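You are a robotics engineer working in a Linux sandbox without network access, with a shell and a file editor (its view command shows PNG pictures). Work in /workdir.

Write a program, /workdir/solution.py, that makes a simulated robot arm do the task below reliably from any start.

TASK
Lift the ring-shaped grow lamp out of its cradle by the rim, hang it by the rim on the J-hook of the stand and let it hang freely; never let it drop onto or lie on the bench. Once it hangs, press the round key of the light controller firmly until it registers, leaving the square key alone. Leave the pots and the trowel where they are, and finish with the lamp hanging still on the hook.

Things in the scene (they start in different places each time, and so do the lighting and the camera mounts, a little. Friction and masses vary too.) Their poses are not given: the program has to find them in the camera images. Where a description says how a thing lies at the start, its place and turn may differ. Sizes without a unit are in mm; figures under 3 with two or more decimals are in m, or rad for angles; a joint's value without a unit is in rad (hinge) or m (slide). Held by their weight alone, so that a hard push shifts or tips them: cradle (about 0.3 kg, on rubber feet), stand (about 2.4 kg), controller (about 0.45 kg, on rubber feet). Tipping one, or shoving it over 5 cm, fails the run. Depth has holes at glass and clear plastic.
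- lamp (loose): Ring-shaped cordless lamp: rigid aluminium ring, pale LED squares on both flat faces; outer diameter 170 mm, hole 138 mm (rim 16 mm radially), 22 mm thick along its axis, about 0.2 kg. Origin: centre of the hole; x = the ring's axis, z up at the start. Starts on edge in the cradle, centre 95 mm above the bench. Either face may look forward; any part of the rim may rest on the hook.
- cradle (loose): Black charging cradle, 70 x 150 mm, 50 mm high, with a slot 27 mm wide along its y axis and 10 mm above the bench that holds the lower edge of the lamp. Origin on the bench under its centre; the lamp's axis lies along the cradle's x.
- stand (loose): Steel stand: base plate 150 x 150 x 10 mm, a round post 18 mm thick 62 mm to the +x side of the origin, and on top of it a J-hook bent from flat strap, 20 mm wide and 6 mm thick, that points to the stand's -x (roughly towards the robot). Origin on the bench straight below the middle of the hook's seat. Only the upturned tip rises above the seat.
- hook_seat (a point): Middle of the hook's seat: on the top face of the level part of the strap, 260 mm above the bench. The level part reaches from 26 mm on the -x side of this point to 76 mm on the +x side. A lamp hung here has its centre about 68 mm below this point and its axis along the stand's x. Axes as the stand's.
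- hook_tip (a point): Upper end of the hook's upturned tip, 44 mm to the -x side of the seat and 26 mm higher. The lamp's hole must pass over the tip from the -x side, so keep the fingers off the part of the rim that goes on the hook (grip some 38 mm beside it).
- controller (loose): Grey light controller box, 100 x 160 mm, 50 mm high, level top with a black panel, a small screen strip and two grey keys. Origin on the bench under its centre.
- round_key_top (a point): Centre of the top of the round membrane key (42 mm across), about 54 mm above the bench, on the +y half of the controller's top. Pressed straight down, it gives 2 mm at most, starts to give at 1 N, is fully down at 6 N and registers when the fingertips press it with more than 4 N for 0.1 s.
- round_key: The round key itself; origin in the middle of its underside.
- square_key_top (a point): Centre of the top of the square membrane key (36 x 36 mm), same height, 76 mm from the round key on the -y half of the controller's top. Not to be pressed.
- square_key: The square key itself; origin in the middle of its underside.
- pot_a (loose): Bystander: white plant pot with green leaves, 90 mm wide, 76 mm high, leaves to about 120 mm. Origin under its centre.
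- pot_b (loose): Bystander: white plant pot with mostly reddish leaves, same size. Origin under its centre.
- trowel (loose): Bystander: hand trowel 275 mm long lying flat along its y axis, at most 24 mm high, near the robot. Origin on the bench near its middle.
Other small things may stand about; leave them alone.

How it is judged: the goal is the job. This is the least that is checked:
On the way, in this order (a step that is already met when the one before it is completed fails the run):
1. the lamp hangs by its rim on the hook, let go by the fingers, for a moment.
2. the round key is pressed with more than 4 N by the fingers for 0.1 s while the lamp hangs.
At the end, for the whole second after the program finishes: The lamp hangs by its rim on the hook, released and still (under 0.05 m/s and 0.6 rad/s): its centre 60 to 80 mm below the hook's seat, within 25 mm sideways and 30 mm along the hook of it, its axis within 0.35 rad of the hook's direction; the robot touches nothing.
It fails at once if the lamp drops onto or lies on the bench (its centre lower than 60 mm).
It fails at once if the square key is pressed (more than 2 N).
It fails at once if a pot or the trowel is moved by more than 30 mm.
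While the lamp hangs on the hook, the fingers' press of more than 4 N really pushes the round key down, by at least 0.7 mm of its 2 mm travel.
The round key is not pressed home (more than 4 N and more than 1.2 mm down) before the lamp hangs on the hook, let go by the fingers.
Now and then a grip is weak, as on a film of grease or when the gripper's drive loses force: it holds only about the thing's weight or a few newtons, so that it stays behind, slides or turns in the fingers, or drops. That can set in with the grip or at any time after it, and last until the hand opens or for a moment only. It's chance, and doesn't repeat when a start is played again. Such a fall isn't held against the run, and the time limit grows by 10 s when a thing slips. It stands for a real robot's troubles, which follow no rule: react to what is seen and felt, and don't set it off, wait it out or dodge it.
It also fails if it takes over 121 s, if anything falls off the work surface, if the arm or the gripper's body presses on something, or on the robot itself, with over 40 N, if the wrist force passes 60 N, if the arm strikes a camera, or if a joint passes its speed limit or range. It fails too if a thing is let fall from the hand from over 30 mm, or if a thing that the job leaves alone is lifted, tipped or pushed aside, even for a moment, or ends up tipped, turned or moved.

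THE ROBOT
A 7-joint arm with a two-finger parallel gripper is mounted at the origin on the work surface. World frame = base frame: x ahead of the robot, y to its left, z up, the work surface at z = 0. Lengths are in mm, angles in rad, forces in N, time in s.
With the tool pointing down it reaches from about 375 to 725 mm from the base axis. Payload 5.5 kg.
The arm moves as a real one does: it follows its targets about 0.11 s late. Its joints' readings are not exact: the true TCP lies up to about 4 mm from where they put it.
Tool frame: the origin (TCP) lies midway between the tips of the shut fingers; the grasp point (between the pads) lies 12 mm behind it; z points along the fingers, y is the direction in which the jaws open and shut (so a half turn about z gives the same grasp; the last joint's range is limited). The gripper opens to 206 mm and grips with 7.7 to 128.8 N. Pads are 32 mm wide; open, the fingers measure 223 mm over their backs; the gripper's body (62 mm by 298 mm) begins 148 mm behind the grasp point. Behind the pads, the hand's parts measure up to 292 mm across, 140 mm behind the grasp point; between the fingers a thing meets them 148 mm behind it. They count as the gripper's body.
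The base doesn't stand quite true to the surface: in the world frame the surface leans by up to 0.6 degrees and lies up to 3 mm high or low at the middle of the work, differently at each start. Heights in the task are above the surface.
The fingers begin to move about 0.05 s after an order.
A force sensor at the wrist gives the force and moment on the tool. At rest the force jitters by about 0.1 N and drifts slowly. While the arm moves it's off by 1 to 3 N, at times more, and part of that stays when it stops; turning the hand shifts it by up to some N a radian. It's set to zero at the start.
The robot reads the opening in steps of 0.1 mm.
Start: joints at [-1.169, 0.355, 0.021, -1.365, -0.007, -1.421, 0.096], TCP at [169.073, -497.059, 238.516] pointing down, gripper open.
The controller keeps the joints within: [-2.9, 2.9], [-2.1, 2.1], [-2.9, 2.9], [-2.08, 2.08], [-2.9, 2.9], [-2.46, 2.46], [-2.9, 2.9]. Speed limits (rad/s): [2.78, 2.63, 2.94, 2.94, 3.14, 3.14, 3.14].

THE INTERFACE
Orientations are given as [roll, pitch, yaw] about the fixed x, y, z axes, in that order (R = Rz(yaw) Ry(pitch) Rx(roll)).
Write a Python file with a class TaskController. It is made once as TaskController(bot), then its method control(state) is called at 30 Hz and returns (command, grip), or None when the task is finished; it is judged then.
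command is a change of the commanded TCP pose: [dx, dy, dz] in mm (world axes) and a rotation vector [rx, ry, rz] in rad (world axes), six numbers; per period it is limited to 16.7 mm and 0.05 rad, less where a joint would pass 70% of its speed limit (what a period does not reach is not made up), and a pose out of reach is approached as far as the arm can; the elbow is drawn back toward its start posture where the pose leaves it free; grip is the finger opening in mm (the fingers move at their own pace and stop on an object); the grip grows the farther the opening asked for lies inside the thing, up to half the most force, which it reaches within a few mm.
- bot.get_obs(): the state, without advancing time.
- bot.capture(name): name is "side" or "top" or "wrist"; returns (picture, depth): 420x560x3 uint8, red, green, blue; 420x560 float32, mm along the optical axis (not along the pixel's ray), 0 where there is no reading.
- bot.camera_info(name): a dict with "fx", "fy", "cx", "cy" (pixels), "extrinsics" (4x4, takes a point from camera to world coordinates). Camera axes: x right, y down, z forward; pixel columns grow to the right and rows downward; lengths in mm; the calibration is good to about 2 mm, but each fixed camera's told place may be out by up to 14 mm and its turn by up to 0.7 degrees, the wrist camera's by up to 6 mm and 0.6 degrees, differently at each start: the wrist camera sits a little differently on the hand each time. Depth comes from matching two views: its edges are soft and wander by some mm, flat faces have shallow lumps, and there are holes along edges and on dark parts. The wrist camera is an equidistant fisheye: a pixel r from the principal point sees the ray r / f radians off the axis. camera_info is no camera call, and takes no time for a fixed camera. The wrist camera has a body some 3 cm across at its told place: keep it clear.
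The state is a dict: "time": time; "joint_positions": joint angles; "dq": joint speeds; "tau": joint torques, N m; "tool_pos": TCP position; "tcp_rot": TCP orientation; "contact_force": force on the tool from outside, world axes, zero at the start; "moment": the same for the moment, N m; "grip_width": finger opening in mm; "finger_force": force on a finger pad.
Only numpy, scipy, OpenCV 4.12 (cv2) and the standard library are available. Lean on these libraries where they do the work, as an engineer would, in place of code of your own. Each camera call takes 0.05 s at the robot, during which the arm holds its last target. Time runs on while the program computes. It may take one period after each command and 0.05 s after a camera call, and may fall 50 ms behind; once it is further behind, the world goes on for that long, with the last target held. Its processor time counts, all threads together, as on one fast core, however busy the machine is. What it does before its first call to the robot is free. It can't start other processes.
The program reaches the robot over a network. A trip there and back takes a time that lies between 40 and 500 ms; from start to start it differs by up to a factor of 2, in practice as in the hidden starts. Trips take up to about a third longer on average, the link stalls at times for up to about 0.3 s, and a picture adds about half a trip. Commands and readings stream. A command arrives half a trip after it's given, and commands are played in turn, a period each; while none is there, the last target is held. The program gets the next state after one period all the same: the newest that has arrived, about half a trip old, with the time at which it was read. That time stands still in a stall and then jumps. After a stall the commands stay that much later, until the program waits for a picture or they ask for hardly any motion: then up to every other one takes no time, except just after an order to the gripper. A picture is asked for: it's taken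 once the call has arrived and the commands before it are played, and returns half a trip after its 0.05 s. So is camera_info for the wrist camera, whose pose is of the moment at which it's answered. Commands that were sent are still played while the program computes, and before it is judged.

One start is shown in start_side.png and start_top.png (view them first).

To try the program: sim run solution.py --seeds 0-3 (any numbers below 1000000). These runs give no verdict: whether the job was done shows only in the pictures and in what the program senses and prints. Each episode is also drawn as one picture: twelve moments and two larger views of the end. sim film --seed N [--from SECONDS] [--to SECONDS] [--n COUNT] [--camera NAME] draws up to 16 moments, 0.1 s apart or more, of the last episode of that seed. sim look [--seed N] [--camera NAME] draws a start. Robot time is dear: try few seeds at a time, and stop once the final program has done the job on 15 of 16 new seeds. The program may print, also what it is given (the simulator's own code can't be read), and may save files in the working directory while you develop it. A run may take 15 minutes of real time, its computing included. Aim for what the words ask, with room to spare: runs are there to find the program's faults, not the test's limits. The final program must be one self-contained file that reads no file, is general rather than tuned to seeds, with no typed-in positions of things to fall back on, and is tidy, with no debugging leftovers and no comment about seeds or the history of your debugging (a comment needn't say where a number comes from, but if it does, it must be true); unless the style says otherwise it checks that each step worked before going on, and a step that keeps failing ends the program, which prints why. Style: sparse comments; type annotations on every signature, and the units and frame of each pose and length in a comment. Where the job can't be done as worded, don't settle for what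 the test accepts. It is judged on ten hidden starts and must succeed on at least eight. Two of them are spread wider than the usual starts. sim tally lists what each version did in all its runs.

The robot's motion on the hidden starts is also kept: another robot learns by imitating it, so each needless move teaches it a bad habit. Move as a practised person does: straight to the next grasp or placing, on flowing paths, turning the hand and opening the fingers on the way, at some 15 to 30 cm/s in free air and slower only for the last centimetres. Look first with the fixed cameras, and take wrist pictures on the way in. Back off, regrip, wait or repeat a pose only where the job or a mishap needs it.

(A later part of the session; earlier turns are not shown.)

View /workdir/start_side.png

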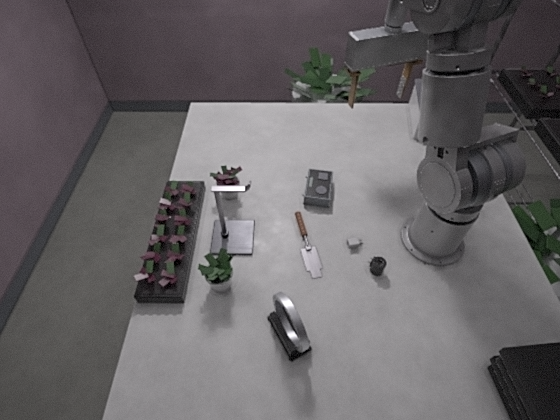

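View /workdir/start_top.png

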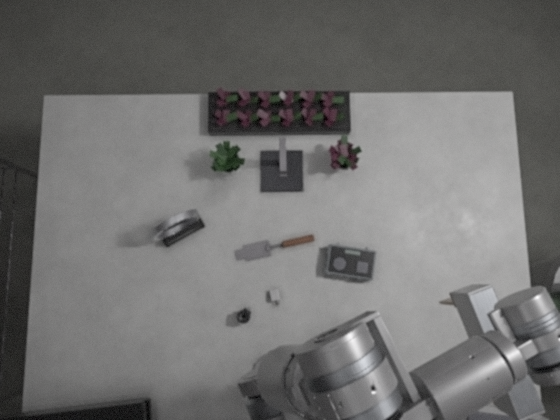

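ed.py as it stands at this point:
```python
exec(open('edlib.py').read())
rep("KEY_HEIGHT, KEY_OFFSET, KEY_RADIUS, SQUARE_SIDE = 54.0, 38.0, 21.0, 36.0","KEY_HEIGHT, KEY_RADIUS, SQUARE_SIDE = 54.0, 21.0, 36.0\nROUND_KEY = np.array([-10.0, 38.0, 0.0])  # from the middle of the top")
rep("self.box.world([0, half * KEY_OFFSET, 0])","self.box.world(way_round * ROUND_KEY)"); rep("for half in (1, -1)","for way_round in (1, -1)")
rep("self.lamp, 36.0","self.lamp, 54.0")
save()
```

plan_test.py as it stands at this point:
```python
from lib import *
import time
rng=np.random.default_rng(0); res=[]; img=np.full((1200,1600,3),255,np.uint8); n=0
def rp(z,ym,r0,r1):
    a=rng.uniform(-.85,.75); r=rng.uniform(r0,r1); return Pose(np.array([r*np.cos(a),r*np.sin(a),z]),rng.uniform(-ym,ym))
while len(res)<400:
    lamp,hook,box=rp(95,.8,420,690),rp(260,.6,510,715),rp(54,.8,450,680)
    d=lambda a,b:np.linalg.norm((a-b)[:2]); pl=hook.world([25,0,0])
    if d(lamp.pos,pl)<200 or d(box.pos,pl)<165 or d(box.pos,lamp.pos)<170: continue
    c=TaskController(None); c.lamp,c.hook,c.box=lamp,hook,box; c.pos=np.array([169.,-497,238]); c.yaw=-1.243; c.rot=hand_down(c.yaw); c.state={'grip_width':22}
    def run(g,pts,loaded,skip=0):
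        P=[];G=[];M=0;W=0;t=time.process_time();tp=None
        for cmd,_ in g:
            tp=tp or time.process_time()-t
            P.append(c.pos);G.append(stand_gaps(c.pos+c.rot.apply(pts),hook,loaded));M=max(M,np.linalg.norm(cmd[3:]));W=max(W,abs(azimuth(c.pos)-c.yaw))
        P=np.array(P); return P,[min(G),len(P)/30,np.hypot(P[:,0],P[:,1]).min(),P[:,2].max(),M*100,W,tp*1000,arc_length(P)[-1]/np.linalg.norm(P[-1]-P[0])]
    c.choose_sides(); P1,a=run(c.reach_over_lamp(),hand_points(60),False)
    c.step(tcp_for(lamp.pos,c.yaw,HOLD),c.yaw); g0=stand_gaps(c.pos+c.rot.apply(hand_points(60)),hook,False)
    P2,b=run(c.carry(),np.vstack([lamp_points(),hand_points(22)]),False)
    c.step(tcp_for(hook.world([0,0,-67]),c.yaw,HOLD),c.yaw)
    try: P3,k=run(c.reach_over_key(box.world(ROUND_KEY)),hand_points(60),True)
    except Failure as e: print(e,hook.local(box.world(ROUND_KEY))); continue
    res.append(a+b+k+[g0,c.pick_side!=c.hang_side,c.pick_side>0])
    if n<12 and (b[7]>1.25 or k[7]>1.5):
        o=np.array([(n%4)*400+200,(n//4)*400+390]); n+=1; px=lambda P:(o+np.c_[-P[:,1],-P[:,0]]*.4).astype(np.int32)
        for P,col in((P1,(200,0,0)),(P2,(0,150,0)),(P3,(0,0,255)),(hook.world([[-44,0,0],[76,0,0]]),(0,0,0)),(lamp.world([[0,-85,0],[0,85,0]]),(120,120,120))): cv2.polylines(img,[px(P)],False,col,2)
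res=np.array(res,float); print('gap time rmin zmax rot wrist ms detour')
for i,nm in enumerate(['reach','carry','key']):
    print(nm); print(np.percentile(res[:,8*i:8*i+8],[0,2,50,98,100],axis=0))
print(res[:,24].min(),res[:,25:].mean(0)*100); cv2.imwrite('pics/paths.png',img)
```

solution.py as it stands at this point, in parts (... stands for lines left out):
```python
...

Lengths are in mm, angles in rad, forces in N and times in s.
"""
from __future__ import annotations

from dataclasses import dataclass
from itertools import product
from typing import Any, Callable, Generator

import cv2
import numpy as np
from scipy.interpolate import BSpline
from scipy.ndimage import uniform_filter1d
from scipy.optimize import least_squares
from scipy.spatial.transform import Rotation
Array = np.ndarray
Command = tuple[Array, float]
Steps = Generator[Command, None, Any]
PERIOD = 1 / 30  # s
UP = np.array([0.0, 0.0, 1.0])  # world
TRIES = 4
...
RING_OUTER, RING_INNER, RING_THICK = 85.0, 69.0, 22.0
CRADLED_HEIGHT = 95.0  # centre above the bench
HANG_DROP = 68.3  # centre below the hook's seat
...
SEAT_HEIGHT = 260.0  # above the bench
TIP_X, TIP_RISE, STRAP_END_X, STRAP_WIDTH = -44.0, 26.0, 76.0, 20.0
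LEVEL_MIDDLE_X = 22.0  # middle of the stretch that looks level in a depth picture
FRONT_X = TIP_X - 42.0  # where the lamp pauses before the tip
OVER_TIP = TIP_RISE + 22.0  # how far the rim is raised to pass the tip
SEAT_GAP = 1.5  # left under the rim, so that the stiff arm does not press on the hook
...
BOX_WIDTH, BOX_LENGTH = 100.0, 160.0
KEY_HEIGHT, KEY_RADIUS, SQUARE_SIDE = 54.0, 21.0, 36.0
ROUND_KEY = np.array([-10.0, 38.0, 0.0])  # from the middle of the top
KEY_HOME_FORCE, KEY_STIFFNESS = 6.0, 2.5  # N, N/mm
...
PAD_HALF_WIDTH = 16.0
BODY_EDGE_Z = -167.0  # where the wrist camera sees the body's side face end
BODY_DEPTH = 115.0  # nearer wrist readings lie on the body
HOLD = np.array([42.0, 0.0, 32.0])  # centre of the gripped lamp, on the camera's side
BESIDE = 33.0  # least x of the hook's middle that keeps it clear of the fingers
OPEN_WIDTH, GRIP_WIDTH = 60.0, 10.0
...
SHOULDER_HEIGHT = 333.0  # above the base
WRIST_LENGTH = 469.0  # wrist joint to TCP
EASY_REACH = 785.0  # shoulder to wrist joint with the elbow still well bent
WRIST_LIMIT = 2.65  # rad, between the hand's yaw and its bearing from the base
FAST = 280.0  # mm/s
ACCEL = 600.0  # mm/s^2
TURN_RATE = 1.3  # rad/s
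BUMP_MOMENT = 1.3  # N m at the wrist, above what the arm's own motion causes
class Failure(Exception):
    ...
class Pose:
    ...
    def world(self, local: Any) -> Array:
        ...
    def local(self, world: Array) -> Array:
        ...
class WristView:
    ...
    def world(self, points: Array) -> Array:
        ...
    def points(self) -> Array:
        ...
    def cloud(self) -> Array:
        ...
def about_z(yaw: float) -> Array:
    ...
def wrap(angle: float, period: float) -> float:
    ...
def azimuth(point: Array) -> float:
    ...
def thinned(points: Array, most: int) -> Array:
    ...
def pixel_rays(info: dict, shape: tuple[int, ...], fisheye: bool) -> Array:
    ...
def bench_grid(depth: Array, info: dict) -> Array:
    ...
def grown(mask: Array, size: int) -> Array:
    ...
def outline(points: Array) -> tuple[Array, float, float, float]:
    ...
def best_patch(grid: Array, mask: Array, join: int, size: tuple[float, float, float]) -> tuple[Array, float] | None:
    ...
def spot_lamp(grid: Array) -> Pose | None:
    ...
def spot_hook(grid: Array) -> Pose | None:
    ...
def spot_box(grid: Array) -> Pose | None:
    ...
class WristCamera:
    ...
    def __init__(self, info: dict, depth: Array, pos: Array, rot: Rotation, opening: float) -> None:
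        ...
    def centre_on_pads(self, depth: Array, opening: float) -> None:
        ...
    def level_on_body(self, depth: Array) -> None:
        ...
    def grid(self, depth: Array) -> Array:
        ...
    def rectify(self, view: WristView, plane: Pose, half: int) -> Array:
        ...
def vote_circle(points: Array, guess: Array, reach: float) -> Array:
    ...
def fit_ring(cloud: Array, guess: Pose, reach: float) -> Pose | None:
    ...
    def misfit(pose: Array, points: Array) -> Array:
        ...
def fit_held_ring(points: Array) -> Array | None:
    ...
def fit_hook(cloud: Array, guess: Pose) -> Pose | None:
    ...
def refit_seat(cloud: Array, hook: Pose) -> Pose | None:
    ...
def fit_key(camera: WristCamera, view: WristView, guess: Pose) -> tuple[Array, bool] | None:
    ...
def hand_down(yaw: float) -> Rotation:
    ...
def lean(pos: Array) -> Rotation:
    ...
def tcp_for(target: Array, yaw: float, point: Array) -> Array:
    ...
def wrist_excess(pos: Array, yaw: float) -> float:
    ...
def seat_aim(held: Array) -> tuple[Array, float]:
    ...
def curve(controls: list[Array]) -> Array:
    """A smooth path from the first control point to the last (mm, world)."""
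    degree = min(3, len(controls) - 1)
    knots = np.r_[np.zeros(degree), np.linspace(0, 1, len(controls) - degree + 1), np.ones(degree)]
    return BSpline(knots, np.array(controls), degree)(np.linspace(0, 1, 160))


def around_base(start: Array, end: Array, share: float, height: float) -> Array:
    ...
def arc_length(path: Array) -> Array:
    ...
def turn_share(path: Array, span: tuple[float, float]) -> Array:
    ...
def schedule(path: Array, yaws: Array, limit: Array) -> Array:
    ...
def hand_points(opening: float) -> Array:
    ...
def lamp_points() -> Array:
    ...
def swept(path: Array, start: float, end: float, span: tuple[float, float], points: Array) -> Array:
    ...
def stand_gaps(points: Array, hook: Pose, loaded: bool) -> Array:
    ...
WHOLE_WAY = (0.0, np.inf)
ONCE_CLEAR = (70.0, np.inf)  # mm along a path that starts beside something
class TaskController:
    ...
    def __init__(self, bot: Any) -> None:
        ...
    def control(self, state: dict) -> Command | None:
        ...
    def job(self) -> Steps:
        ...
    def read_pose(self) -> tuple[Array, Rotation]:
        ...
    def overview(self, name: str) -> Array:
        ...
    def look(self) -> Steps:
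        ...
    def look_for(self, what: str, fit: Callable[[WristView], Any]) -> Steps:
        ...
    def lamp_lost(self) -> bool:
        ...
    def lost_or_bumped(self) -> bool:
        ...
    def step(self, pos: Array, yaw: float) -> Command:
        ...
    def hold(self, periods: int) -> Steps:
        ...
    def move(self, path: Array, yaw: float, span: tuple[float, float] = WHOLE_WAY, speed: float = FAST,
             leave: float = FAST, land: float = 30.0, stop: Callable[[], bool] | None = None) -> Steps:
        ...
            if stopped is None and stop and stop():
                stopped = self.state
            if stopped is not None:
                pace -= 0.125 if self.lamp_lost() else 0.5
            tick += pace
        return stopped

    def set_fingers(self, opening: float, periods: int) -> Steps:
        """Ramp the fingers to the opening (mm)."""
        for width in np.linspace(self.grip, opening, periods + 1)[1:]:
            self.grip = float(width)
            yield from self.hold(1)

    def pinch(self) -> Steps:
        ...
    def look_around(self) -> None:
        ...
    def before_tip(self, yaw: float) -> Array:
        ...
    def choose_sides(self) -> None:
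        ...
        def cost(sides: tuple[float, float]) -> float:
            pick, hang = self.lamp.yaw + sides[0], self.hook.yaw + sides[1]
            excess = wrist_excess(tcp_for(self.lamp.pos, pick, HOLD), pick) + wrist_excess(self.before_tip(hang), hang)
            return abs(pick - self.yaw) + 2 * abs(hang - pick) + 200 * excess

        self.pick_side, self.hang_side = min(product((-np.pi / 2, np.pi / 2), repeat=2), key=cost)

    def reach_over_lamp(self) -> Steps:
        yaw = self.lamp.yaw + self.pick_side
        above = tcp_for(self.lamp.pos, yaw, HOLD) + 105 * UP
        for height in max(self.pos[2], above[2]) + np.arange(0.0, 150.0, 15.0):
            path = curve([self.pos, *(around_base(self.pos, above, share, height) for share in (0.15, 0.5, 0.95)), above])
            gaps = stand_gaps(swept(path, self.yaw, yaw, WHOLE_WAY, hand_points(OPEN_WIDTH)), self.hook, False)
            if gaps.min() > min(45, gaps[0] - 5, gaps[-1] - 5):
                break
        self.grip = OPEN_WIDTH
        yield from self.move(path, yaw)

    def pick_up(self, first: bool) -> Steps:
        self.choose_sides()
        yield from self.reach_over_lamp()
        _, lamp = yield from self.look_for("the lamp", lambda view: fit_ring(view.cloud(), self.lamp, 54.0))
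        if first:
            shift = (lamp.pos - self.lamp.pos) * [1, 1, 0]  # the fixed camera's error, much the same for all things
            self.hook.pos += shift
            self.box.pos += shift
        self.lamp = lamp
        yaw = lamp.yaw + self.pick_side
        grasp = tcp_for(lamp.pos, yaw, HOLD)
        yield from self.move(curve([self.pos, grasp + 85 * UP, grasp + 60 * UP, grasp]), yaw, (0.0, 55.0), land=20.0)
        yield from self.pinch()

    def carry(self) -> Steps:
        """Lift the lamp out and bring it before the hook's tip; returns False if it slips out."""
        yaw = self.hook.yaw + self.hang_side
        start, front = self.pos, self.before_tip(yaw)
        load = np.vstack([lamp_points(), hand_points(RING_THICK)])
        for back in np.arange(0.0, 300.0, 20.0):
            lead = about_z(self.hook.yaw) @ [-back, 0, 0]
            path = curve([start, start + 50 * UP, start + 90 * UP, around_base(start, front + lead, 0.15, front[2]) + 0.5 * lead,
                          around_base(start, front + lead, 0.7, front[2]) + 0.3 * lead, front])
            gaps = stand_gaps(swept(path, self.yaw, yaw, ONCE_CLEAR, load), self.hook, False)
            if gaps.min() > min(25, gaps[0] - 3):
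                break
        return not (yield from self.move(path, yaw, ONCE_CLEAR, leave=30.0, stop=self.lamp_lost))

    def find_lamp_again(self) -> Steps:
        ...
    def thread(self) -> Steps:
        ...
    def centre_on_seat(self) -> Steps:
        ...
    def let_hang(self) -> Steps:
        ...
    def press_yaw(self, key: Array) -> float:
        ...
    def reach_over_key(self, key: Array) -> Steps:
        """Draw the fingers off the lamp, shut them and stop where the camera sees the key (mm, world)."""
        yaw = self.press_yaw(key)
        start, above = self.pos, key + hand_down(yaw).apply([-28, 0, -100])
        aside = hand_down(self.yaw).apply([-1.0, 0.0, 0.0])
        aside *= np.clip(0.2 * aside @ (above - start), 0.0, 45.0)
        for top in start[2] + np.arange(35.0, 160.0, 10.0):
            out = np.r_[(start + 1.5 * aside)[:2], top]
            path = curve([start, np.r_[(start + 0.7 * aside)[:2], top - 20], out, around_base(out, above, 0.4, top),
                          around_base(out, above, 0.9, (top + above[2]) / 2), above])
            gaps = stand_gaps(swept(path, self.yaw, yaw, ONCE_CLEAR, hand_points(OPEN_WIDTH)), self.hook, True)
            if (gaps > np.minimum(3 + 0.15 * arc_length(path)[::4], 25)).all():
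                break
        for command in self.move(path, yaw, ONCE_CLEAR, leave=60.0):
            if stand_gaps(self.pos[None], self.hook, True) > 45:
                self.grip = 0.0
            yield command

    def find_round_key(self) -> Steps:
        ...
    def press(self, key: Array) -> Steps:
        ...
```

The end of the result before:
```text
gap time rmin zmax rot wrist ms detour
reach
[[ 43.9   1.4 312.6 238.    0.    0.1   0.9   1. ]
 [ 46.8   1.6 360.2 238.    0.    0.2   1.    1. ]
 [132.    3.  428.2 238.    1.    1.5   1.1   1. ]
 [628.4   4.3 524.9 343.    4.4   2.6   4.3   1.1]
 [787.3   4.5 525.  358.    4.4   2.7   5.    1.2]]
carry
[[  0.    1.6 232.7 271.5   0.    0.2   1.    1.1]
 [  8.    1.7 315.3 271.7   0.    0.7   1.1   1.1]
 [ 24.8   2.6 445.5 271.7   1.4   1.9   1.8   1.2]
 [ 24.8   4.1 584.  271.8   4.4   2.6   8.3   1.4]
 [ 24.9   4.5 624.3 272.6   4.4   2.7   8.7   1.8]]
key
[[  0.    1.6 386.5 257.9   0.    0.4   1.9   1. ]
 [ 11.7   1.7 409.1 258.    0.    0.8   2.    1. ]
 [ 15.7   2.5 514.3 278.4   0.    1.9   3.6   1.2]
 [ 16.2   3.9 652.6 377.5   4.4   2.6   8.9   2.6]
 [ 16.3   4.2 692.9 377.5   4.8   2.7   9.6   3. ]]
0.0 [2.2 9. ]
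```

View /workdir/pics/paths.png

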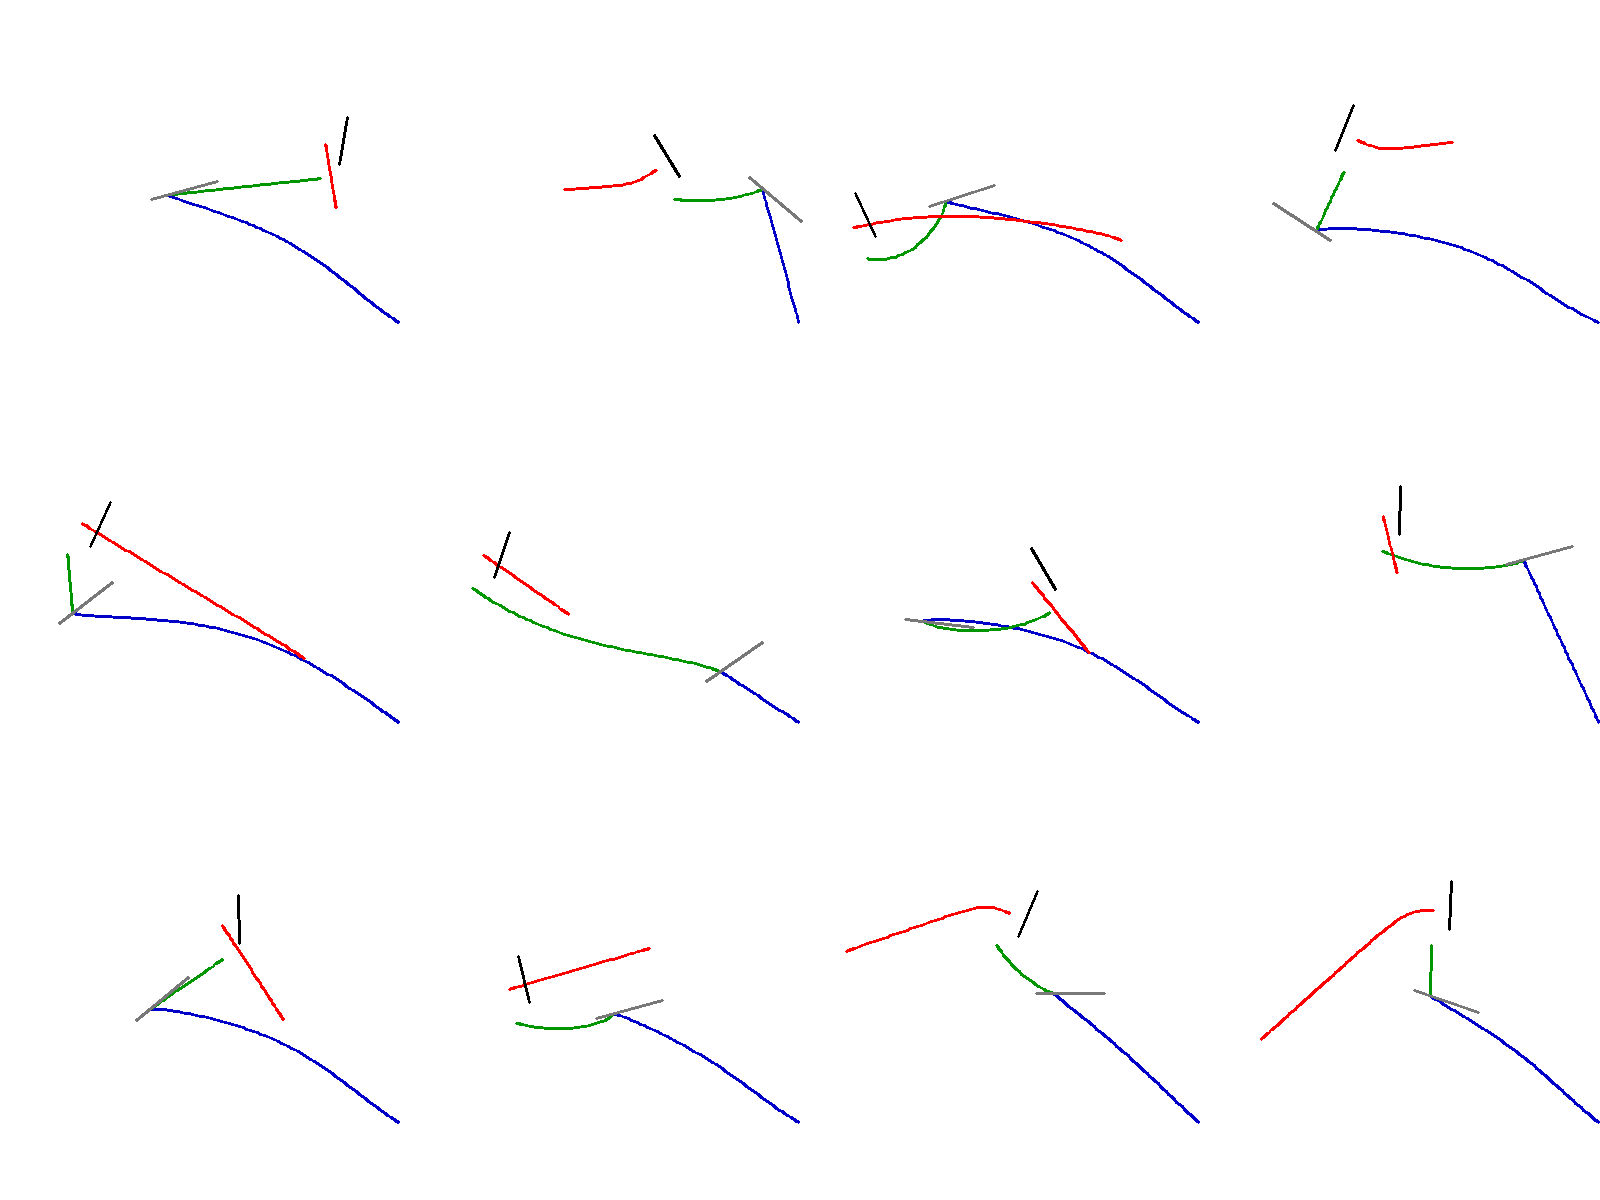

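```bash
cd /workdir; cat > ed.py <<'E'
exec(open('edlib.py').read())
rep("np.linspace(0, 1, 160))","np.linspace(0, 1, 161))")
rep("from typing import Any, Callable, Generator","from typing import Any, Callable, Generator, Iterable")
between("    def reach_over_lamp","    def pick_up",'''    def reach_over_lamp(self) -> Steps:
        yaw = self.lamp.yaw + self.pick_side
        start, above = self.pos, tcp_for(self.lamp.pos, yaw, HOLD) + 105 * UP
        paths = (curve([start, *(around_base(start, above, share, height) for share in (0.15, 0.5, 0.95)), above])
                 for height in max(start[2], above[2]) + np.arange(0.0, 150.0, 15.0))
        self.grip = OPEN_WIDTH
        yield from self.move(self.clear_path(paths, yaw, WHOLE_WAY, hand_points(OPEN_WIDTH), 45.0), yaw)

''')
between("        start, front = self.pos, self.before_tip(yaw)","        return not (yield",'''        start, front = self.pos, self.before_tip(yaw)

        def route(back: float, rise: float) -> Array:
            """Swings back (mm) in front of the hook, or rises (mm) to pass over it."""
            lead, height = about_z(self.hook.yaw) @ [-back, 0, 0], front[2] + rise
            return curve([start, start + 50 * UP, start + (90 + rise) * UP, around_base(start, front + lead, 0.15, height) + 0.5 * lead,
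                          around_base(start, front + lead, 0.7 + rise / 700, height) + 0.3 * lead, front])

        paths = (route(back, rise) for rise in (0.0, 210.0) for back in np.arange(0.0, 220.0, 20.0))
        path = self.clear_path(paths, yaw, ONCE_CLEAR, np.vstack([lamp_points(), hand_points(RING_THICK)]), 35.0)
''')
between("        for top in start[2]","        for command in self.move",'''
        def route(top: float, wide: float) -> Array:
            """Climbs to top (mm, world) and comes down a share wide of the way along."""
            out = np.r_[(start + 1.5 * aside)[:2], top]
            return curve([start, np.r_[(start + 0.7 * aside)[:2], top - 20], out, around_base(out, above, wide, top),
                          around_base(out, above, wide + 0.5, (top + above[2]) / 2), above])

        paths = (route(start[2] + rise, wide) for rise in np.arange(35.0, 160.0, 10.0) for wide in (0.4, 0.7))
        path = self.clear_path(paths, yaw, ONCE_CLEAR, hand_points(OPEN_WIDTH), 25.0, loaded=True)
''')
rep("    def set_fingers(",'''    def clear_path(self, paths: Iterable[Array], yaw: float, span: tuple[float, float], points: Array, margin: float,
                   loaded: bool = False) -> Array:
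        """The first path (mm, world) that keeps the points (mm, tool frame) margin (mm) off the stand, else the clearest.

        Near its ends a path may come as close as the ends themselves are.
        """
        best, most = None, -np.inf
        for path in paths:
            gaps, along = stand_gaps(swept(path, self.yaw, yaw, span, points), self.hook, loaded), arc_length(path)[::4]
            from_ends = np.minimum(0.7 * gaps[0] + 0.1 * along, 0.85 * gaps[-1] + 0.1 * (along[-1] - along))
            share = (gaps / np.clip(from_ends, 5.0, margin)).min()
            if share >= 1:
                return path
            if share > most:
                best, most = path, share
        if most < 0.3:
            raise Failure("there is no clear way past the stand")
        return best

    def set_fingers(''')
save()
E
python3 ed.py
python3 - <<'E'
s=open('/workdir/plan_test.py').read()
s=s.replace("    P2,b=run(c.carry(),np.vstack([lamp_points(),hand_points(22)]),False)","""    try: P2,b=run(c.carry(),np.vstack([lamp_points(),hand_points(22)]),False)
    except Failure as e: print('carry',e,hook.local(lamp.pos),lamp.yaw-hook.yaw,g0,c.pick_side,c.hang_side); continue
    if b[0]<18 or b[3]>300: print('carry',np.array(b),hook.local(lamp.pos),g0,c.pick_side!=c.hang_side)""")
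s=s.replace("    res.append","    if k[0]<10 or k[3]>345: print('key',np.array(k),hook.local(box.world(ROUND_KEY)))\n    res.append")
s=s.replace("b[7]>1.25 or k[7]>1.5","b[7]>1.4 or k[7]>2")
open('/workdir/plan_test.py','w').write(s)
E
python3 plan_test.py
```

```text
key [ 16.    2.6 568.9 377.4   4.    2.1  18.1   2.5] [-174.6  -23.9 -206. ]
key [ 15.9   3.  606.6 377.5   0.4   2.2  17.9   1.6] [ 182.7 -280.4 -206. ]
key [ 15.8   3.9 438.1 377.5   0.1   1.7  18.    1.3] [-386.6 -518.2 -206. ]
key [ 15.8   4.  426.6 377.5   0.    1.9  17.9   1.3] [-313.  -580.2 -206. ]
key [ 11.8   3.8 417.9 369.6   1.5   2.4  18.1   1.3] [ -65.1 -631.7 -206. ]
key [ 15.9   2.8 446.3 377.5   1.4   2.4  18.1   1.9] [ -68.7 -234.1 -206. ]
key [ 16.    2.6 409.1 367.5   1.4   0.9  18.5   2. ] [-233.   -18.7 -206. ]
key [ 16.    2.5 532.4 367.5   3.7   2.6  19.6   2.8] [-163.5  -10.  -206. ]
key [ 15.8   3.3 518.3 377.5   1.2   2.5  17.6   1.5] [  98.5  412.7 -206. ]
key [ 15.6   3.1 535.1 377.7   1.4   1.8  17.9   1.6] [-180.1 -307.2 -206. ]
key [ 16.    2.8 474.  377.5   1.5   1.5  18.4   1.8] [-236.2 -139.3 -206. ]
key [ 15.8   2.9 594.1 377.6   1.3   2.1  17.5   1.8] [  20.2 -287.8 -206. ]
key [ 15.9   3.4 512.9 377.5   0.9   1.6  17.2   1.4] [-301.8 -382.6 -206. ]
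carry [ 24.8   4.7 391.9 475.4   1.5   2.6  11.1   1.6] [ 383.5  490.8 -165. ] 521.6063192774127 False
key [ 15.9   3.  563.3 377.5   1.3   1.6  17.1   1.7] [-197.7 -257.4 -206. ]
key [ 15.9   3.1 544.9 377.5   0.    1.8  17.3   1.6] [  21.  -352.3 -206. ]
key [ 15.9   3.  463.4 377.5   0.    2.   17.3   1.6] [ -41.8 -348.4 -206. ]
key [ 15.8   2.9 588.  377.5   1.3   1.9  16.5   1.7] [ -67.1 -302.  -206. ]
key [ 15.8   3.7 556.  377.5   0.3   2.4  16.1   1.3] [ 210.8 -545.3 -206. ]
key [ 14.4   3.4 572.2 368.2   1.2   2.2  15.8   1.4] [ -20.2 -493.1 -206. ]
key [ 15.9   2.8 534.6 377.5   0.1   2.3  15.7   1.9] [  75.3 -249.5 -206. ]
key [ 15.9   3.2 493.9 377.5   0.    1.5  16.6   1.5] [-169.6 -374.8 -206. ]
key [ 15.9   3.4 580.8 377.5   0.8   2.3  18.5   1.4] [ 165.8 -432.6 -206. ]
key [ 15.9   2.7 475.3 377.5   1.9   1.8  17.6   2. ] [-186.2 -150.1 -206. ]
key [ 15.9   3.2 570.2 377.5   0.6   2.   17.7   1.5] [  23.3 -391.9 -206. ]
key [ 14.1   2.7 494.5 368.3   4.8   2.4  17.7   2. ] [-140.2  -92.5 -206. ]
key [ 15.9   2.7 555.1 377.5   0.7   0.8  17.7   2. ] [-178.3 -153.5 -206. ]
carry [ 24.8   3.9 401.4 475.4   0.4   1.5   9.7   1.9] [ 253.1 -285.  -165. ] 296.53302913297404 False
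carry [ 24.8   3.7 406.6 475.4   1.4   2.   10.7   2.1] [ 188.5  188.1 -165. ] 184.59164894687424 False
key [ 16.    2.6 412.4 367.6   2.9   0.8  19.2   2. ] [-190.2  -17.4 -206. ]
key [ 15.8   3.5 472.4 377.5   0.    2.   16.5   1.4] [ -44.2 -510.5 -206. ]
key [ 15.6   3.7 493.  377.7   1.3   1.8  15.8   1.3] [-320.8 -472.1 -206. ]
key [ 14.3   3.3 575.4 368.3   1.2   2.   16.5   1.4] [-114.2 -456.2 -206. ]
key [ 16.    2.6 486.7 377.5   2.2   2.5  17.9   2.4] [-148.2  101.4 -206. ]
key [ 14.9   4.4 491.8 377.9   1.2   2.4  17.8   1.2] [  15.1 -782.1 -206. ]
key [ 15.9   3.1 547.3 377.5   0.    2.3  18.1   1.6] [ 206.3 -295.1 -206. ]
key [ 15.9   3.2 529.8 377.4   1.4   1.5  16.8   1.5] [-311.2 -284.4 -206. ]
key [ 12.4   2.7 534.1 369.3   4.8   2.2  18.    2.1] [-125.9  -88.4 -206. ]
carry [ 24.8   4.3 482.7 475.4   1.2   1.4  10.4   1.7] [ 393.   283.1 -165. ] 363.0634115844281 False
key [ 15.9   3.1 572.1 377.5   0.    1.5  18.4   1.6] [ -92.6 -368.5 -206. ]
key [ 15.4   3.3 543.1 377.7   1.3   2.3  17.6   1.4] [  32.1 -448.4 -206. ]
key [ 15.9   2.7 548.6 377.5   0.    1.9  18.6   2. ] [ 115.2 -188.1 -206. ]
key [ 15.9   3.2 577.  377.5   1.2   1.8  19.3   1.5] [-121.6 -391.  -206. ]
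key [ 16.    2.7 430.8 367.5   1.    1.2  19.3   1.9] [-253.4    6.2 -206. ]
key [ 15.9   2.8 516.6 377.5   0.    1.9  16.9   1.9] [ -53.1 -254.1 -206. ]
carry [ 24.8   4.  439.  475.4   0.4   0.8  10.1   1.9] [ 366.1  105.9 -165. ] 168.96698511306192 False
key [ 15.9   2.8 653.3 377.5   1.3   1.4  17.6   1.9] [-100.9 -239.8 -206. ]
carry [ 24.8   3.9 457.1 475.4   0.4   1.3   9.8   1.9] [ 236.7  304.8 -165. ] 291.05481388008087 False
key [ 15.8   4.2 483.3 377.5   0.3   1.9  19.    1.2] [-229.3 -696.3 -206. ]
key [ 15.9   2.7 459.1 377.5   0.    1.2  16.9   2. ] [-165.5 -166.7 -206. ]
key [ 15.2   4.3 439.5 377.8   1.4   1.9  17.9   1.2] [-398.5 -654.9 -206. ]
key [ 15.9   3.  453.2 377.5   1.2   1.6  17.    1.7] [-251.6 -211.6 -206. ]
key [ 16.    2.7 484.3 377.5   4.4   2.1  16.6   2.3] [-137.1  -47.5 -206. ]
key [ 16.    2.6 587.4 377.4   2.2   1.7  17.    2.5] [  93.8 -129.4 -206. ]
key [ 15.9   3.  586.5 377.5   1.2   1.5  17.1   1.6] [-183.2 -280.6 -206. ]
carry [ 24.8   3.5 521.3 475.4   1.7   2.3   9.6   2.3] [ 171.6 -172.4 -165. ] 114.30657966341971 False
key [ 15.8   3.9 386.5 377.5   0.3   2.2  17.    1.3] [-178.2 -618.7 -206. ]
key [ 15.2   3.1 620.  367.9   1.2   1.8  17.6   1.5] [ -93.8 -383.9 -206. ]
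key [ 15.5   2.9 573.3 377.6   1.3   2.4  16.9   1.7] [  63.  -296.3 -206. ]
key [ 15.9   2.9 456.  377.5   0.2   2.3  17.4   1.8] [   3.5 -283.8 -206. ]
key [ 15.9   3.1 587.6 377.5   0.6   1.7  17.    1.6] [ -70.6 -368.9 -206. ]
key [ 11.9   4.  463.5 369.5   1.4   2.5  16.8   1.3] [  66.5 -673.7 -206. ]
key [ 15.9   2.6 593.7 377.5   1.4   1.9  17.3   2.8] [  49.9 -134.8 -206. ]
key [ 15.9   2.9 558.5 377.5   0.    1.6  17.5   1.7] [ -49.3  303.3 -206. ]
key [ 15.8   3.6 543.8 377.5   0.2   2.   16.6   1.4] [ -36.8 -528.2 -206. ]
key [ 15.9   3.3 496.5 377.5   0.5   1.9  16.8   1.5] [-145.9 -410.1 -206. ]
carry [  6.1   1.6 526.9 271.7   0.5   1.9   1.4   1.2] [-180.   -45.6 -165. ] 6.06470869552356 False
key [ 15.3   2.7 632.  367.8   1.3   1.8  16.5   1.9] [ -61.8 -231.7 -206. ]
key [ 15.9   3.5 516.1 377.5   1.2   1.6  16.9   1.4] [-341.  -390.2 -206. ]
key [ 16.    2.7 523.9 377.5   1.4   1.3  17.2   2.1] [-180.5 -120.1 -206. ]
carry [ 24.8   3.7 532.3 475.5   1.4   0.9   9.4   2.1] [ 207.3  191.5 -165. ] 175.8785511869218 False
key [ 15.9   3.1 601.9 377.5   1.2   2.4  17.    1.6] [ 139.  -329.3 -206. ]
key [ 15.9   2.7 458.3 377.5   0.7   1.4  17.4   2.1] [-149.9 -161.7 -206. ]
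key [ 15.9   3.  503.8 377.5   0.    1.5  16.6   1.6] [-150.1 -315.7 -206. ]
key [ 16.    2.7 475.5 377.5   4.4   2.2  17.    2.3] [-119.1  -67.4 -206. ]
key [  9.2   2.6 595.2 377.5   1.1   2.2  18.1   2.8] [  41.6 -131.4 -206. ]
carry [ 24.8   5.1 419.6 475.4   1.1   2.   11.4   1.5] [ 428.9  628.9 -165. ] 666.5047291773697 False
key [ 15.9   3.  463.  377.5   0.2   1.9  17.1   1.7] [-123.8 -292.3 -206. ]
key [ 15.8   3.8 519.6 377.5   1.2   2.4  17.    1.3] [  63.  -608.3 -206. ]
key [ 15.8   3.8 433.3 377.5   0.    1.7  17.9   1.3] [-330.8 -505.9 -206. ]
key [ 15.8   3.9 484.5 377.5   0.    1.9  17.2   1.3] [-169.4 -615.2 -206. ]
key [ 16.    2.6 467.9 377.5   4.4   1.8  16.6   2.4] [-126.4  -49.8 -206. ]
key [ 15.7   2.6 469.4 367.6   2.7   1.8  16.4   2. ] [-215.     8.1 -206. ]
key [ 15.5   4.  439.8 377.7   1.4   1.7  17.6   1.3] [-467.1 -500.1 -206. ]
carry [  4.    1.7 414.5 271.7   3.2   1.   12.6   1.3] [-169.5   64.3 -165. ] 3.9580593162722018 False
key [ 15.9   3.  526.1 377.5   0.    1.1  16.1   1.7] [-111.   308.9 -206. ]
key [ 15.8   3.6 464.8 377.5   1.1   2.5  16.6   1.3] [ 100.5 -543.9 -206. ]
carry [ 25.    5.4 435.8 475.2   1.3   2.6  10.4   1.4] [ 530.5  673.  -165. ] 758.8652947785798 False
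key [ 15.9   2.6 662.3 377.5   1.3   1.8  18.3   2.3] [  -0.5 -171.4 -206. ]
key [ 12.3   3.2 584.7 369.3   1.2   2.5  17.2   1.5] [ 113.6 -405.9 -206. ]
key [ 15.3   2.5 661.3 367.8   1.3   2.   18.3   2.3] [  16.2 -166.4 -206. ]
key [ 14.9   3.1 468.7 368.    1.6   2.1  19.2   1.5] [-133.7 -366.5 -206. ]
key [ 15.9   2.8 524.5 377.5   0.3   2.5  18.6   1.8] [  95.7 -246.8 -206. ]
carry [ 16.4   1.7 455.8 271.7   1.1   1.5   1.5   1.3] [-212.2   21.2 -165. ] 16.44561001782352 False
key [ 15.9   3.2 509.3 377.5   0.    2.2  17.8   1.5] [  84.  -384.6 -206. ]
carry [  8.    1.7 437.6 271.7   0.4   1.4   1.4   1.3] [-198.6  -70.7 -165. ] 8.04193662517965 False
key [ 15.8   3.8 448.8 377.5   0.9   1.9  17.4   1.3] [-286.1 -520.1 -206. ]
key [ 16.    2.7 544.4 377.5   1.    1.1  16.8   1.9] [-220.2 -108.8 -206. ]
key [ 15.9   3.1 563.  377.5   0.5   1.7  17.2   1.5] [-120.5 -361.6 -206. ]
key [ 16.    2.6 455.6 367.5   2.3   1.4  16.7   1.9] [-218.4    0.3 -206. ]
key [ 15.9   2.7 649.  377.5   1.3   1.9  16.5   2.1] [   7.3  207.5 -206. ]
key [ 14.5   2.6 510.1 368.1   2.6   2.6  16.5   2.2] [-157.9 -111.6 -206. ]
key [ 15.9   3.1 520.3 377.5   0.    1.8  16.7   1.6] [ 101.4 -352.  -206. ]
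key [ 15.9   2.6 589.4 377.5   1.3   1.8  16.8   2.2] [ -51.4 -187.1 -206. ]
carry [ 24.8   3.9 467.2 475.4   1.9   1.9   9.4   1.9] [ 300.1   93.5 -165. ] 202.55071765336214 False
key [ 15.9   3.1 646.3 377.5   1.2   1.3  17.    1.6] [-195.1  306.1 -206. ]
key [ 15.9   2.7 493.3 377.5   1.6   1.7  17.2   2. ] [-175.6 -150.7 -206. ]
key [ 15.9   2.9 618.2 377.5   1.2   2.2  18.4   1.7] [  80.8  280.6 -206. ]
carry [ 15.1   1.7 504.9 271.7   1.7   2.3   1.5   1.3] [-209.2   36.3 -165. ] 15.053467663512494 False
key [ 15.8   3.6 481.4 377.5   0.1   2.1  17.8   1.4] [ -71.  -527.1 -206. ]
key [ 15.9   3.4 612.2 377.5   1.2   2.3  18.1   1.4] [ 182.1 -448.7 -206. ]
key [ 15.9   2.9 444.7 377.5   1.3   2.1  16.3   1.8] [-131.8 -248.7 -206. ]
key [ 15.9   3.5 516.  377.5   0.    1.7  16.9   1.4] [-150.1 -485.9 -206. ]
carry [ 17.    1.6 438.1 271.7   3.2   0.9   1.4   1.2] [-187.9   37.2 -165. ] 16.966368956835257 False
key [ 15.9   2.9 473.5 377.5   1.    2.4  16.9   1.7] [  10.1 -303.3 -206. ]
key [ 11.8   3.1 483.3 369.6   1.7   2.5  16.5   1.5] [   5.7 -386.4 -206. ]
key [ 11.8   2.7 658.1 369.6   1.3   2.5  16.9   1.9] [ 127.5 -209.6 -206. ]
key [ 15.9   3.3 405.5 377.5   1.2   1.7  16.9   1.5] [-305.1 -313.6 -206. ]
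key [ 15.9   2.9 533.1 377.5   0.    1.5  16.9   1.8] [-140.2 -245.1 -206. ]
carry [ 24.8   4.5 429.5 475.4   1.2   2.6   9.4   1.6] [ 303.1 -516.2 -165. ] 464.6622800461358 False
key [ 15.9   2.6 542.2 377.5   0.7   2.5  15.7   2.2] [ 120.9 -160.5 -206. ]
key [ 15.9   3.1 462.  377.5   0.    2.4  16.5   1.5] [ 117.3 -363.3 -206. ]
carry [ 24.8   4.5 352.1 475.4   3.2   0.5   9.4   1.6] [ 235.9 -637.7 -165. ] 502.50255317142756 True
carry [ 24.8   4.6 427.1 475.5   1.2   1.8   9.4   1.5] [ 348.1 -529.1 -165. ] 551.3941596525048 False
key [ 15.8   3.6 592.1 377.5   1.2   1.8  17.5   1.4] [-127.9 -525.9 -206. ]
key [ 16.    2.6 443.6 377.5   1.4   1.8  17.3   2.3] [-125.  -124.2 -206. ]
key [  6.5   2.6 626.5 377.5   0.8   1.6  16.8   2.8] [  14.  -133.2 -206. ]
carry [ 24.8   5.  362.7 475.4   2.6   0.4   9.7   1.4] [ 262.8  815.4 -165. ] 669.0147758934754 True
key [ 16.    2.8 417.  377.5   0.    1.1  17.    1.9] [-236.4  -96.  -206. ]
carry [ 24.8   4.7 378.2 475.4   1.3   2.6   9.6   1.5] [ 281.4  638.6 -165. ] 543.2949928410286 False
key [ 15.9   3.  544.1 377.5   0.    2.5  16.8   1.6] [ 243.8  240.  -206. ]
key [ 15.8   4.1 419.6 377.5   0.    2.1  16.9   1.3] [-171.8 -664.9 -206. ]
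key [ 16.    2.6 483.5 377.5   3.4   0.6  17.5   2.7] [ 180.6   12.8 -206. ]
key [ 14.6   3.8 449.  368.1   1.4   2.2  17.1   1.3] [-170.  -588.3 -206. ]
carry [ 24.8   3.8 451.8 475.4   3.5   0.7   9.7   2. ] [ 248.5 -316.5 -165. ] 210.01738558175367 True
key [ 16.    2.5 520.7 367.5   3.1   1.1  16.8   2.3] [-184.6   35.3 -206. ]
key [ 16.    2.7 441.4 367.5   0.5   1.1  16.2   1.8] [-257.6  -13.5 -206. ]
key [ 15.8   2.8 542.4 377.6   1.6   1.8  16.2   1.8] [-148.8  231.1 -206. ]
key [ 15.8   4.3 449.  377.5   0.9   1.9  17.3   1.2] [-367.6 -663.3 -206. ]
carry [ 24.8   4.1 409.3 475.5   3.2   0.7  10.    1.8] [ 328.8 -379.2 -165. ] 315.75553347036885 True
key [ 15.9   3.6 464.3 377.5   1.2   1.6  15.7   1.4] [-376.  -386.4 -206. ]
key [ 15.8   4.  431.7 377.5   0.    2.4  15.8   1.3] [  56.9 -652.7 -206. ]
key [ 15.9   2.7 602.2 377.5   1.2   2.5  16.6   2. ] [ 117.5 -203.7 -206. ]
carry [ 24.8   4.2 408.  475.4   0.8   1.7  10.5   1.8] [ 344.5  274.9 -165. ] 336.3553342346453 False
key [ 15.9   2.7 510.2 377.5   0.    1.2  17.1   2. ] [ -71.4  222.3 -206. ]
carry [ 13.8   1.9 457.6 271.7   4.3   1.3   1.3   1.3] [-130.3 -155.6 -165. ] 13.756347179513199 False
key [ 15.9   2.8 462.8 377.5   0.    1.8  17.2   1.8] [-103.8 -252.9 -206. ]
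key [ 15.9   2.8 506.8 377.5   0.    2.2  16.    1.8] [  83.8 -261.8 -206. ]
carry [  5.    1.8 406.1 271.7   3.7   2.   13.    1.3] [-136.3 -126.2 -165. ] 4.96142462356351 False
key [ 15.9   3.1 587.9 377.5   0.2   2.   16.6   1.6] [  79.  -369.2 -206. ]
key [ 15.9   3.  550.6 377.5   0.    2.1  16.9   1.6] [ 142.3 -303.8 -206. ]
key [ 15.9   3.2 494.  377.5   0.    1.8  17.1   1.5] [-126.7  368.4 -206. ]
key [ 15.9   2.9 540.3 377.5   0.    1.4  17.    1.7] [-125.5 -271.2 -206. ]
key [ 15.9   2.7 606.6 377.5   1.1   2.1  17.1   2. ] [  45.2 -224.4 -206. ]
key [ 15.2   3.1 613.2 377.8   1.3   2.2  16.9   1.6] [  35.2 -372.8 -206. ]
key [ 14.5   3.7 561.3 368.2   1.2   2.   15.9   1.3] [-155.4 -580.6 -206. ]
key [ 16.    2.6 510.6 377.5   4.4   1.9  17.9   3.2] [-112.   -47.5 -206. ]
key [ 16.    2.8 559.4 377.5   1.2   0.9  18.    1.9] [-247.6  -77.2 -206. ]
key [ 15.9   2.7 652.4 377.5   1.7   1.7  17.4   2.6] [ -64.6 -146.2 -206. ]
key [ 15.9   2.6 529.6 377.5   1.8   2.   17.3   2.2] [ -94.7 -161.  -206. ]
key [ 15.9   2.9 464.1 377.5   4.4   2.3  17.    2.3] [ -68.2 -115.8 -206. ]
key [ 16.    2.6 555.1 377.4   3.7   2.2  16.6   2.8] [-169.2    3.  -206. ]
key [ 16.    2.6 415.4 377.5   0.7   1.6  15.3   2.2] [-139.3 -141.  -206. ]
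carry [ 24.8   4.9 345.7 475.4   0.5   2.1   9.3   1.5] [ 306.8 -645.3 -165. ] 637.3174255732944 False
key [ 15.9   2.6 496.1 377.5   3.6   2.5  16.2   3. ] [ -84.7  -95.  -206. ]
key [ 15.8   3.5 483.7 377.5   0.    2.1  15.6   1.4] [ -19.  -513.6 -206. ]
key [ 15.9   3.4 433.  377.5   0.3   2.4  16.1   1.4] [   7.3 -461.7 -206. ]
carry [ 10.6   1.7 442.7 271.7   3.3   1.6   1.2   1.3] [-178.6  -62.3 -165. ] 10.614564749451608 False
key [ 16.    2.6 540.2 377.5   2.2   2.1  16.    2.4] [ 147.6  -93.8 -206. ]
carry [ 24.8   3.8 447.6 475.5   1.6   1.7   9.7   2. ] [ 258.6 -110.6 -165. ] 185.82545973818895 False
key [ 13.3   4.1 539.8 368.8   1.2   2.4  16.6   1.2] [  68.6 -710.4 -206. ]
carry [ 24.8   4.5 339.2 475.4   3.    0.4  10.    1.6] [ 258.1  620.  -165. ] 488.123738558202 True
key [ 15.5   3.5 586.5 377.7   1.3   1.8  16.5   1.4] [-196.2 -464.6 -206. ]
key [ 15.8   4.  470.6 377.5   0.    1.8  16.5   1.3] [-209.5 -640.8 -206. ]
key [ 15.8   3.4 574.1 377.5   1.2   2.1  16.8   1.4] [ -18.7 -465.2 -206. ]
key [ 15.8   3.7 519.1 377.5   1.2   1.7  16.3   1.3] [-295.2 -498.5 -206. ]
carry there is no clear way past the stand [-170.2  -93.9 -165. ] 0.1480149656324138 0.0 -1.5707963267948966 -1.5707963267948966
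key [ 15.9   3.1 545.4 377.5   0.    2.2  16.5   1.6] [ 111.6 -354.7 -206. ]
key [  5.2   2.6 566.6 377.5   0.1   1.4  16.3   2.8] [  23.  -134.2 -206. ]
key [ 15.9   3.2 523.3 377.5   0.    1.3  16.9   1.5] [-286.   313.1 -206. ]
key [ 15.8   4.  420.6 377.5   0.5   1.7  18.9   1.3] [-434.2 -512.1 -206. ]
key [ 16.    2.7 505.5 367.5   2.    2.4  17.    1.9] [-232.1    6.6 -206. ]
key [ 15.9   3.  614.4 377.5   1.3   1.9  18.3   1.6] [ -43.1 -344.5 -206. ]
key [ 15.9   2.8 526.9 377.5   1.4   1.6  17.2   1.8] [-186.7 -203.6 -206. ]
key [ 15.9   2.8 539.9 377.5   0.    2.3  17.9   1.8] [  88.6 -250.6 -206. ]
key [ 15.9   3.3 535.6 377.5   0.    2.4  17.4   1.5] [ 246.8 -358.9 -206. ]
key [ 15.8   3.4 493.8 377.5   1.2   2.1  16.5   1.4] [ -82.6 -482.8 -206. ]
key [ 15.9   3.2 490.1 377.5   0.    1.6  18.1   1.5] [-182.1 -361.3 -206. ]
carry [ 24.8   4.9 352.5 475.4   0.6   2.   11.    1.5] [ 415.8  556.1 -165. ] 598.4999694597165 False
key [ 15.8   4.5 427.3 377.5   0.1   2.1  17.8   1.2] [-287.2 -763.8 -206. ]
key [ 16.    2.6 590.1 377.5   1.8   1.7  16.7   2.3] [-102.3 -144.1 -206. ]
key [ 15.8   3.8 472.1 377.5   0.8   2.2  19.2   1.3] [ -95.9 -614.2 -206. ]
key [ 15.5   2.7 549.3 367.7   1.9   1.7  16.5   1.9] [-160.7 -168.3 -206. ]
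key [ 15.9   3.  565.7 377.5   1.1   1.7  16.5   1.6] [-150.2 -304.8 -206. ]
key [ 15.6   3.4 550.7 377.6   1.3   2.1  16.2   1.4] [ -43.  -463.8 -206. ]
key [ 15.9   3.5 567.  377.5   1.2   1.5  15.9   1.4] [-316.9 -408.3 -206. ]
key [ 16.    2.6 473.  377.5   3.5   2.1  16.7   2.7] [-160.5  -45.2 -206. ]
key [ 15.8   3.9 466.  377.6   1.2   2.   16.5   1.3] [-269.4 -593.  -206. ]
key [ 15.9   2.7 611.9 377.5   0.5   1.8  15.9   2.1] [  58.9 -190.4 -206. ]
key [ 15.9   2.6 542.7 377.5   1.9   1.9  15.8   2.2] [-103.4 -164.4 -206. ]
carry [ 24.8   3.5 469.9 475.4   1.7   2.2   9.2   2.4] [ 184.2 -136.9 -165. ] 90.31441463043916 False
key [ 15.8   3.7 443.5 377.5   0.    2.1  16.3   1.3] [-100.1 -569.7 -206. ]
key [ 15.9   3.1 548.9 377.5   0.    1.5  17.2   1.5] [-103.5 -368.8 -206. ]
carry there is no clear way past the stand [-141.9 -138.7 -165. ] 0.43658160754315567 0.0 -1.5707963267948966 -1.5707963267948966
key [ 15.9   2.8 581.7 377.5   0.1   1.8  17.6   1.8] [  31.  -268.9 -206. ]
key [ 15.9   3.3 565.4 377.5   0.1   2.1  17.2   1.5] [  83.  -436.4 -206. ]
key [ 15.9   2.6 506.9 377.5   0.7   1.9  17.1   2.3] [ -56.7 -161.2 -206. ]
carry [ 24.8   4.9 271.9 475.5   2.6   0.3  10.3   1.5] [ 376.3  694.6 -165. ] 597.6256054650088 True
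carry [ 11.7   1.7 417.2 271.7   0.7   1.5   1.5   1.3] [-189.2  -49.  -165. ] 11.673178093696507 False
key [ 15.9   3.1 492.9 377.5   0.1   1.5  16.1   1.6] [-248.6 -288.3 -206. ]
carry [ 24.8   4.4 453.  475.4   1.5   2.3   9.5   1.6] [ 342.8  428.2 -165. ] 460.5017666643716 False
carry [ 24.8   5.3 383.1 475.4   1.    1.7   9.9   1.4] [ 470.5  692.1 -165. ] 725.9892413807751 False
key [ 15.9   3.4 580.1 377.5   1.    1.8  16.7   1.4] [ -86.9 -461.4 -206. ]
key [ 16.    2.6 505.7 377.5   2.2   1.8  17.1   2.4] [ -92.6 -135.3 -206. ]
key [ 15.9   2.9 586.  377.5   0.2   1.9  17.5   1.7] [  41.7 -306.3 -206. ]
key [ 15.9   3.2 564.3 377.5   1.    2.4  17.4   1.5] [ 133.8 -391.4 -206. ]
key [ 13.1   3.1 502.8 369.    1.6   2.1  17.3   1.5] [-116.9 -371.7 -206. ]
key [ 15.9   2.9 571.6 377.5   0.    1.7  16.6   1.7] [  15.  -307.6 -206. ]
key [ 16.    2.7 421.3 367.5   2.    1.5  17.3   1.9] [-231.6   -6.6 -206. ]
key [ 15.8   3.  562.1 377.6   1.3   2.1  17.2   1.6] [ -41.  -342.5 -206. ]
key [ 16.    2.5 552.1 367.5   4.4   2.3  17.    2.9] [-153.3    1.8 -206. ]
carry [ 18.2   3.5 539.5 475.4   1.8   2.6   9.1   2.2] [ 132.3 -178.2 -165. ] 18.163223399739902 False
key [ 15.8   4.3 400.  377.5   0.3   2.4  17.2   1.2] [-109.8 -733.5 -206. ]
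key [ 14.5   2.8 505.4 368.2   2.    1.9  16.8   1.8] [-167.4 -210.1 -206. ]
key [ 15.9   2.7 495.  377.5   1.    1.8  17.4   2.1] [-127.1 -160.8 -206. ]
key [ 15.9   3.5 527.6 377.5   0.    1.5  17.3   1.4] [-280.  -406.9 -206. ]
carry [ 24.8   3.5 449.2 475.4   1.4   2.3   9.2   2.4] [ 177.8 -133.3 -165. ] 69.88325118129212 False
key [ 15.8   3.8 453.1 377.5   0.    2.2  17.1   1.3] [ -13.6 -610.2 -206. ]
key [ 15.9   2.8 521.8 377.5   0.    1.7  16.6   1.9] [  45.1 -238.6 -206. ]
key [ 15.9   3.1 545.9 377.5   1.1   2.1  16.7   1.6] [ -26.8 -373.1 -206. ]
gap time rmin zmax rot wrist ms detour
reach
[[ 45.2   1.4 312.6 238.    0.    0.1   1.1   1. ]
 [ 47.5   1.6 360.2 238.    0.    0.2   1.1   1. ]
 [132.2   3.  428.9 238.    1.    1.5   1.2   1. ]
 [628.4   4.3 524.9 343.    4.4   2.6   5.    1.1]
 [787.3   4.5 525.  373.    4.4   2.7   6.2   1.2]]
carry
[[  4.    1.6 271.9 271.7   0.    0.3   1.2   1.1]
 [ 16.4   1.7 327.3 271.7   0.    0.7   1.3   1.1]
 [ 24.8   2.6 449.  271.7   1.4   1.9   2.1   1.2]
 [ 24.8   4.7 586.  475.4   4.4   2.6  10.4   1.9]
 [ 25.    5.4 624.3 475.5   4.4   2.7  13.    2.4]]
key
[[  5.2   1.6 386.5 257.9   0.    0.4   2.2   1. ]
 [ 12.4   1.7 409.1 258.    0.    0.7   2.3   1. ]
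 [ 16.    2.7 514.3 287.9   0.    1.9   6.1   1.3]
 [ 16.2   4.  652.4 377.6   4.4   2.6  18.6   2.8]
 [ 16.3   4.5 692.9 377.9   4.8   2.7  19.6   3.2]]
3.9580593162722018 [2.2 9.2]
```

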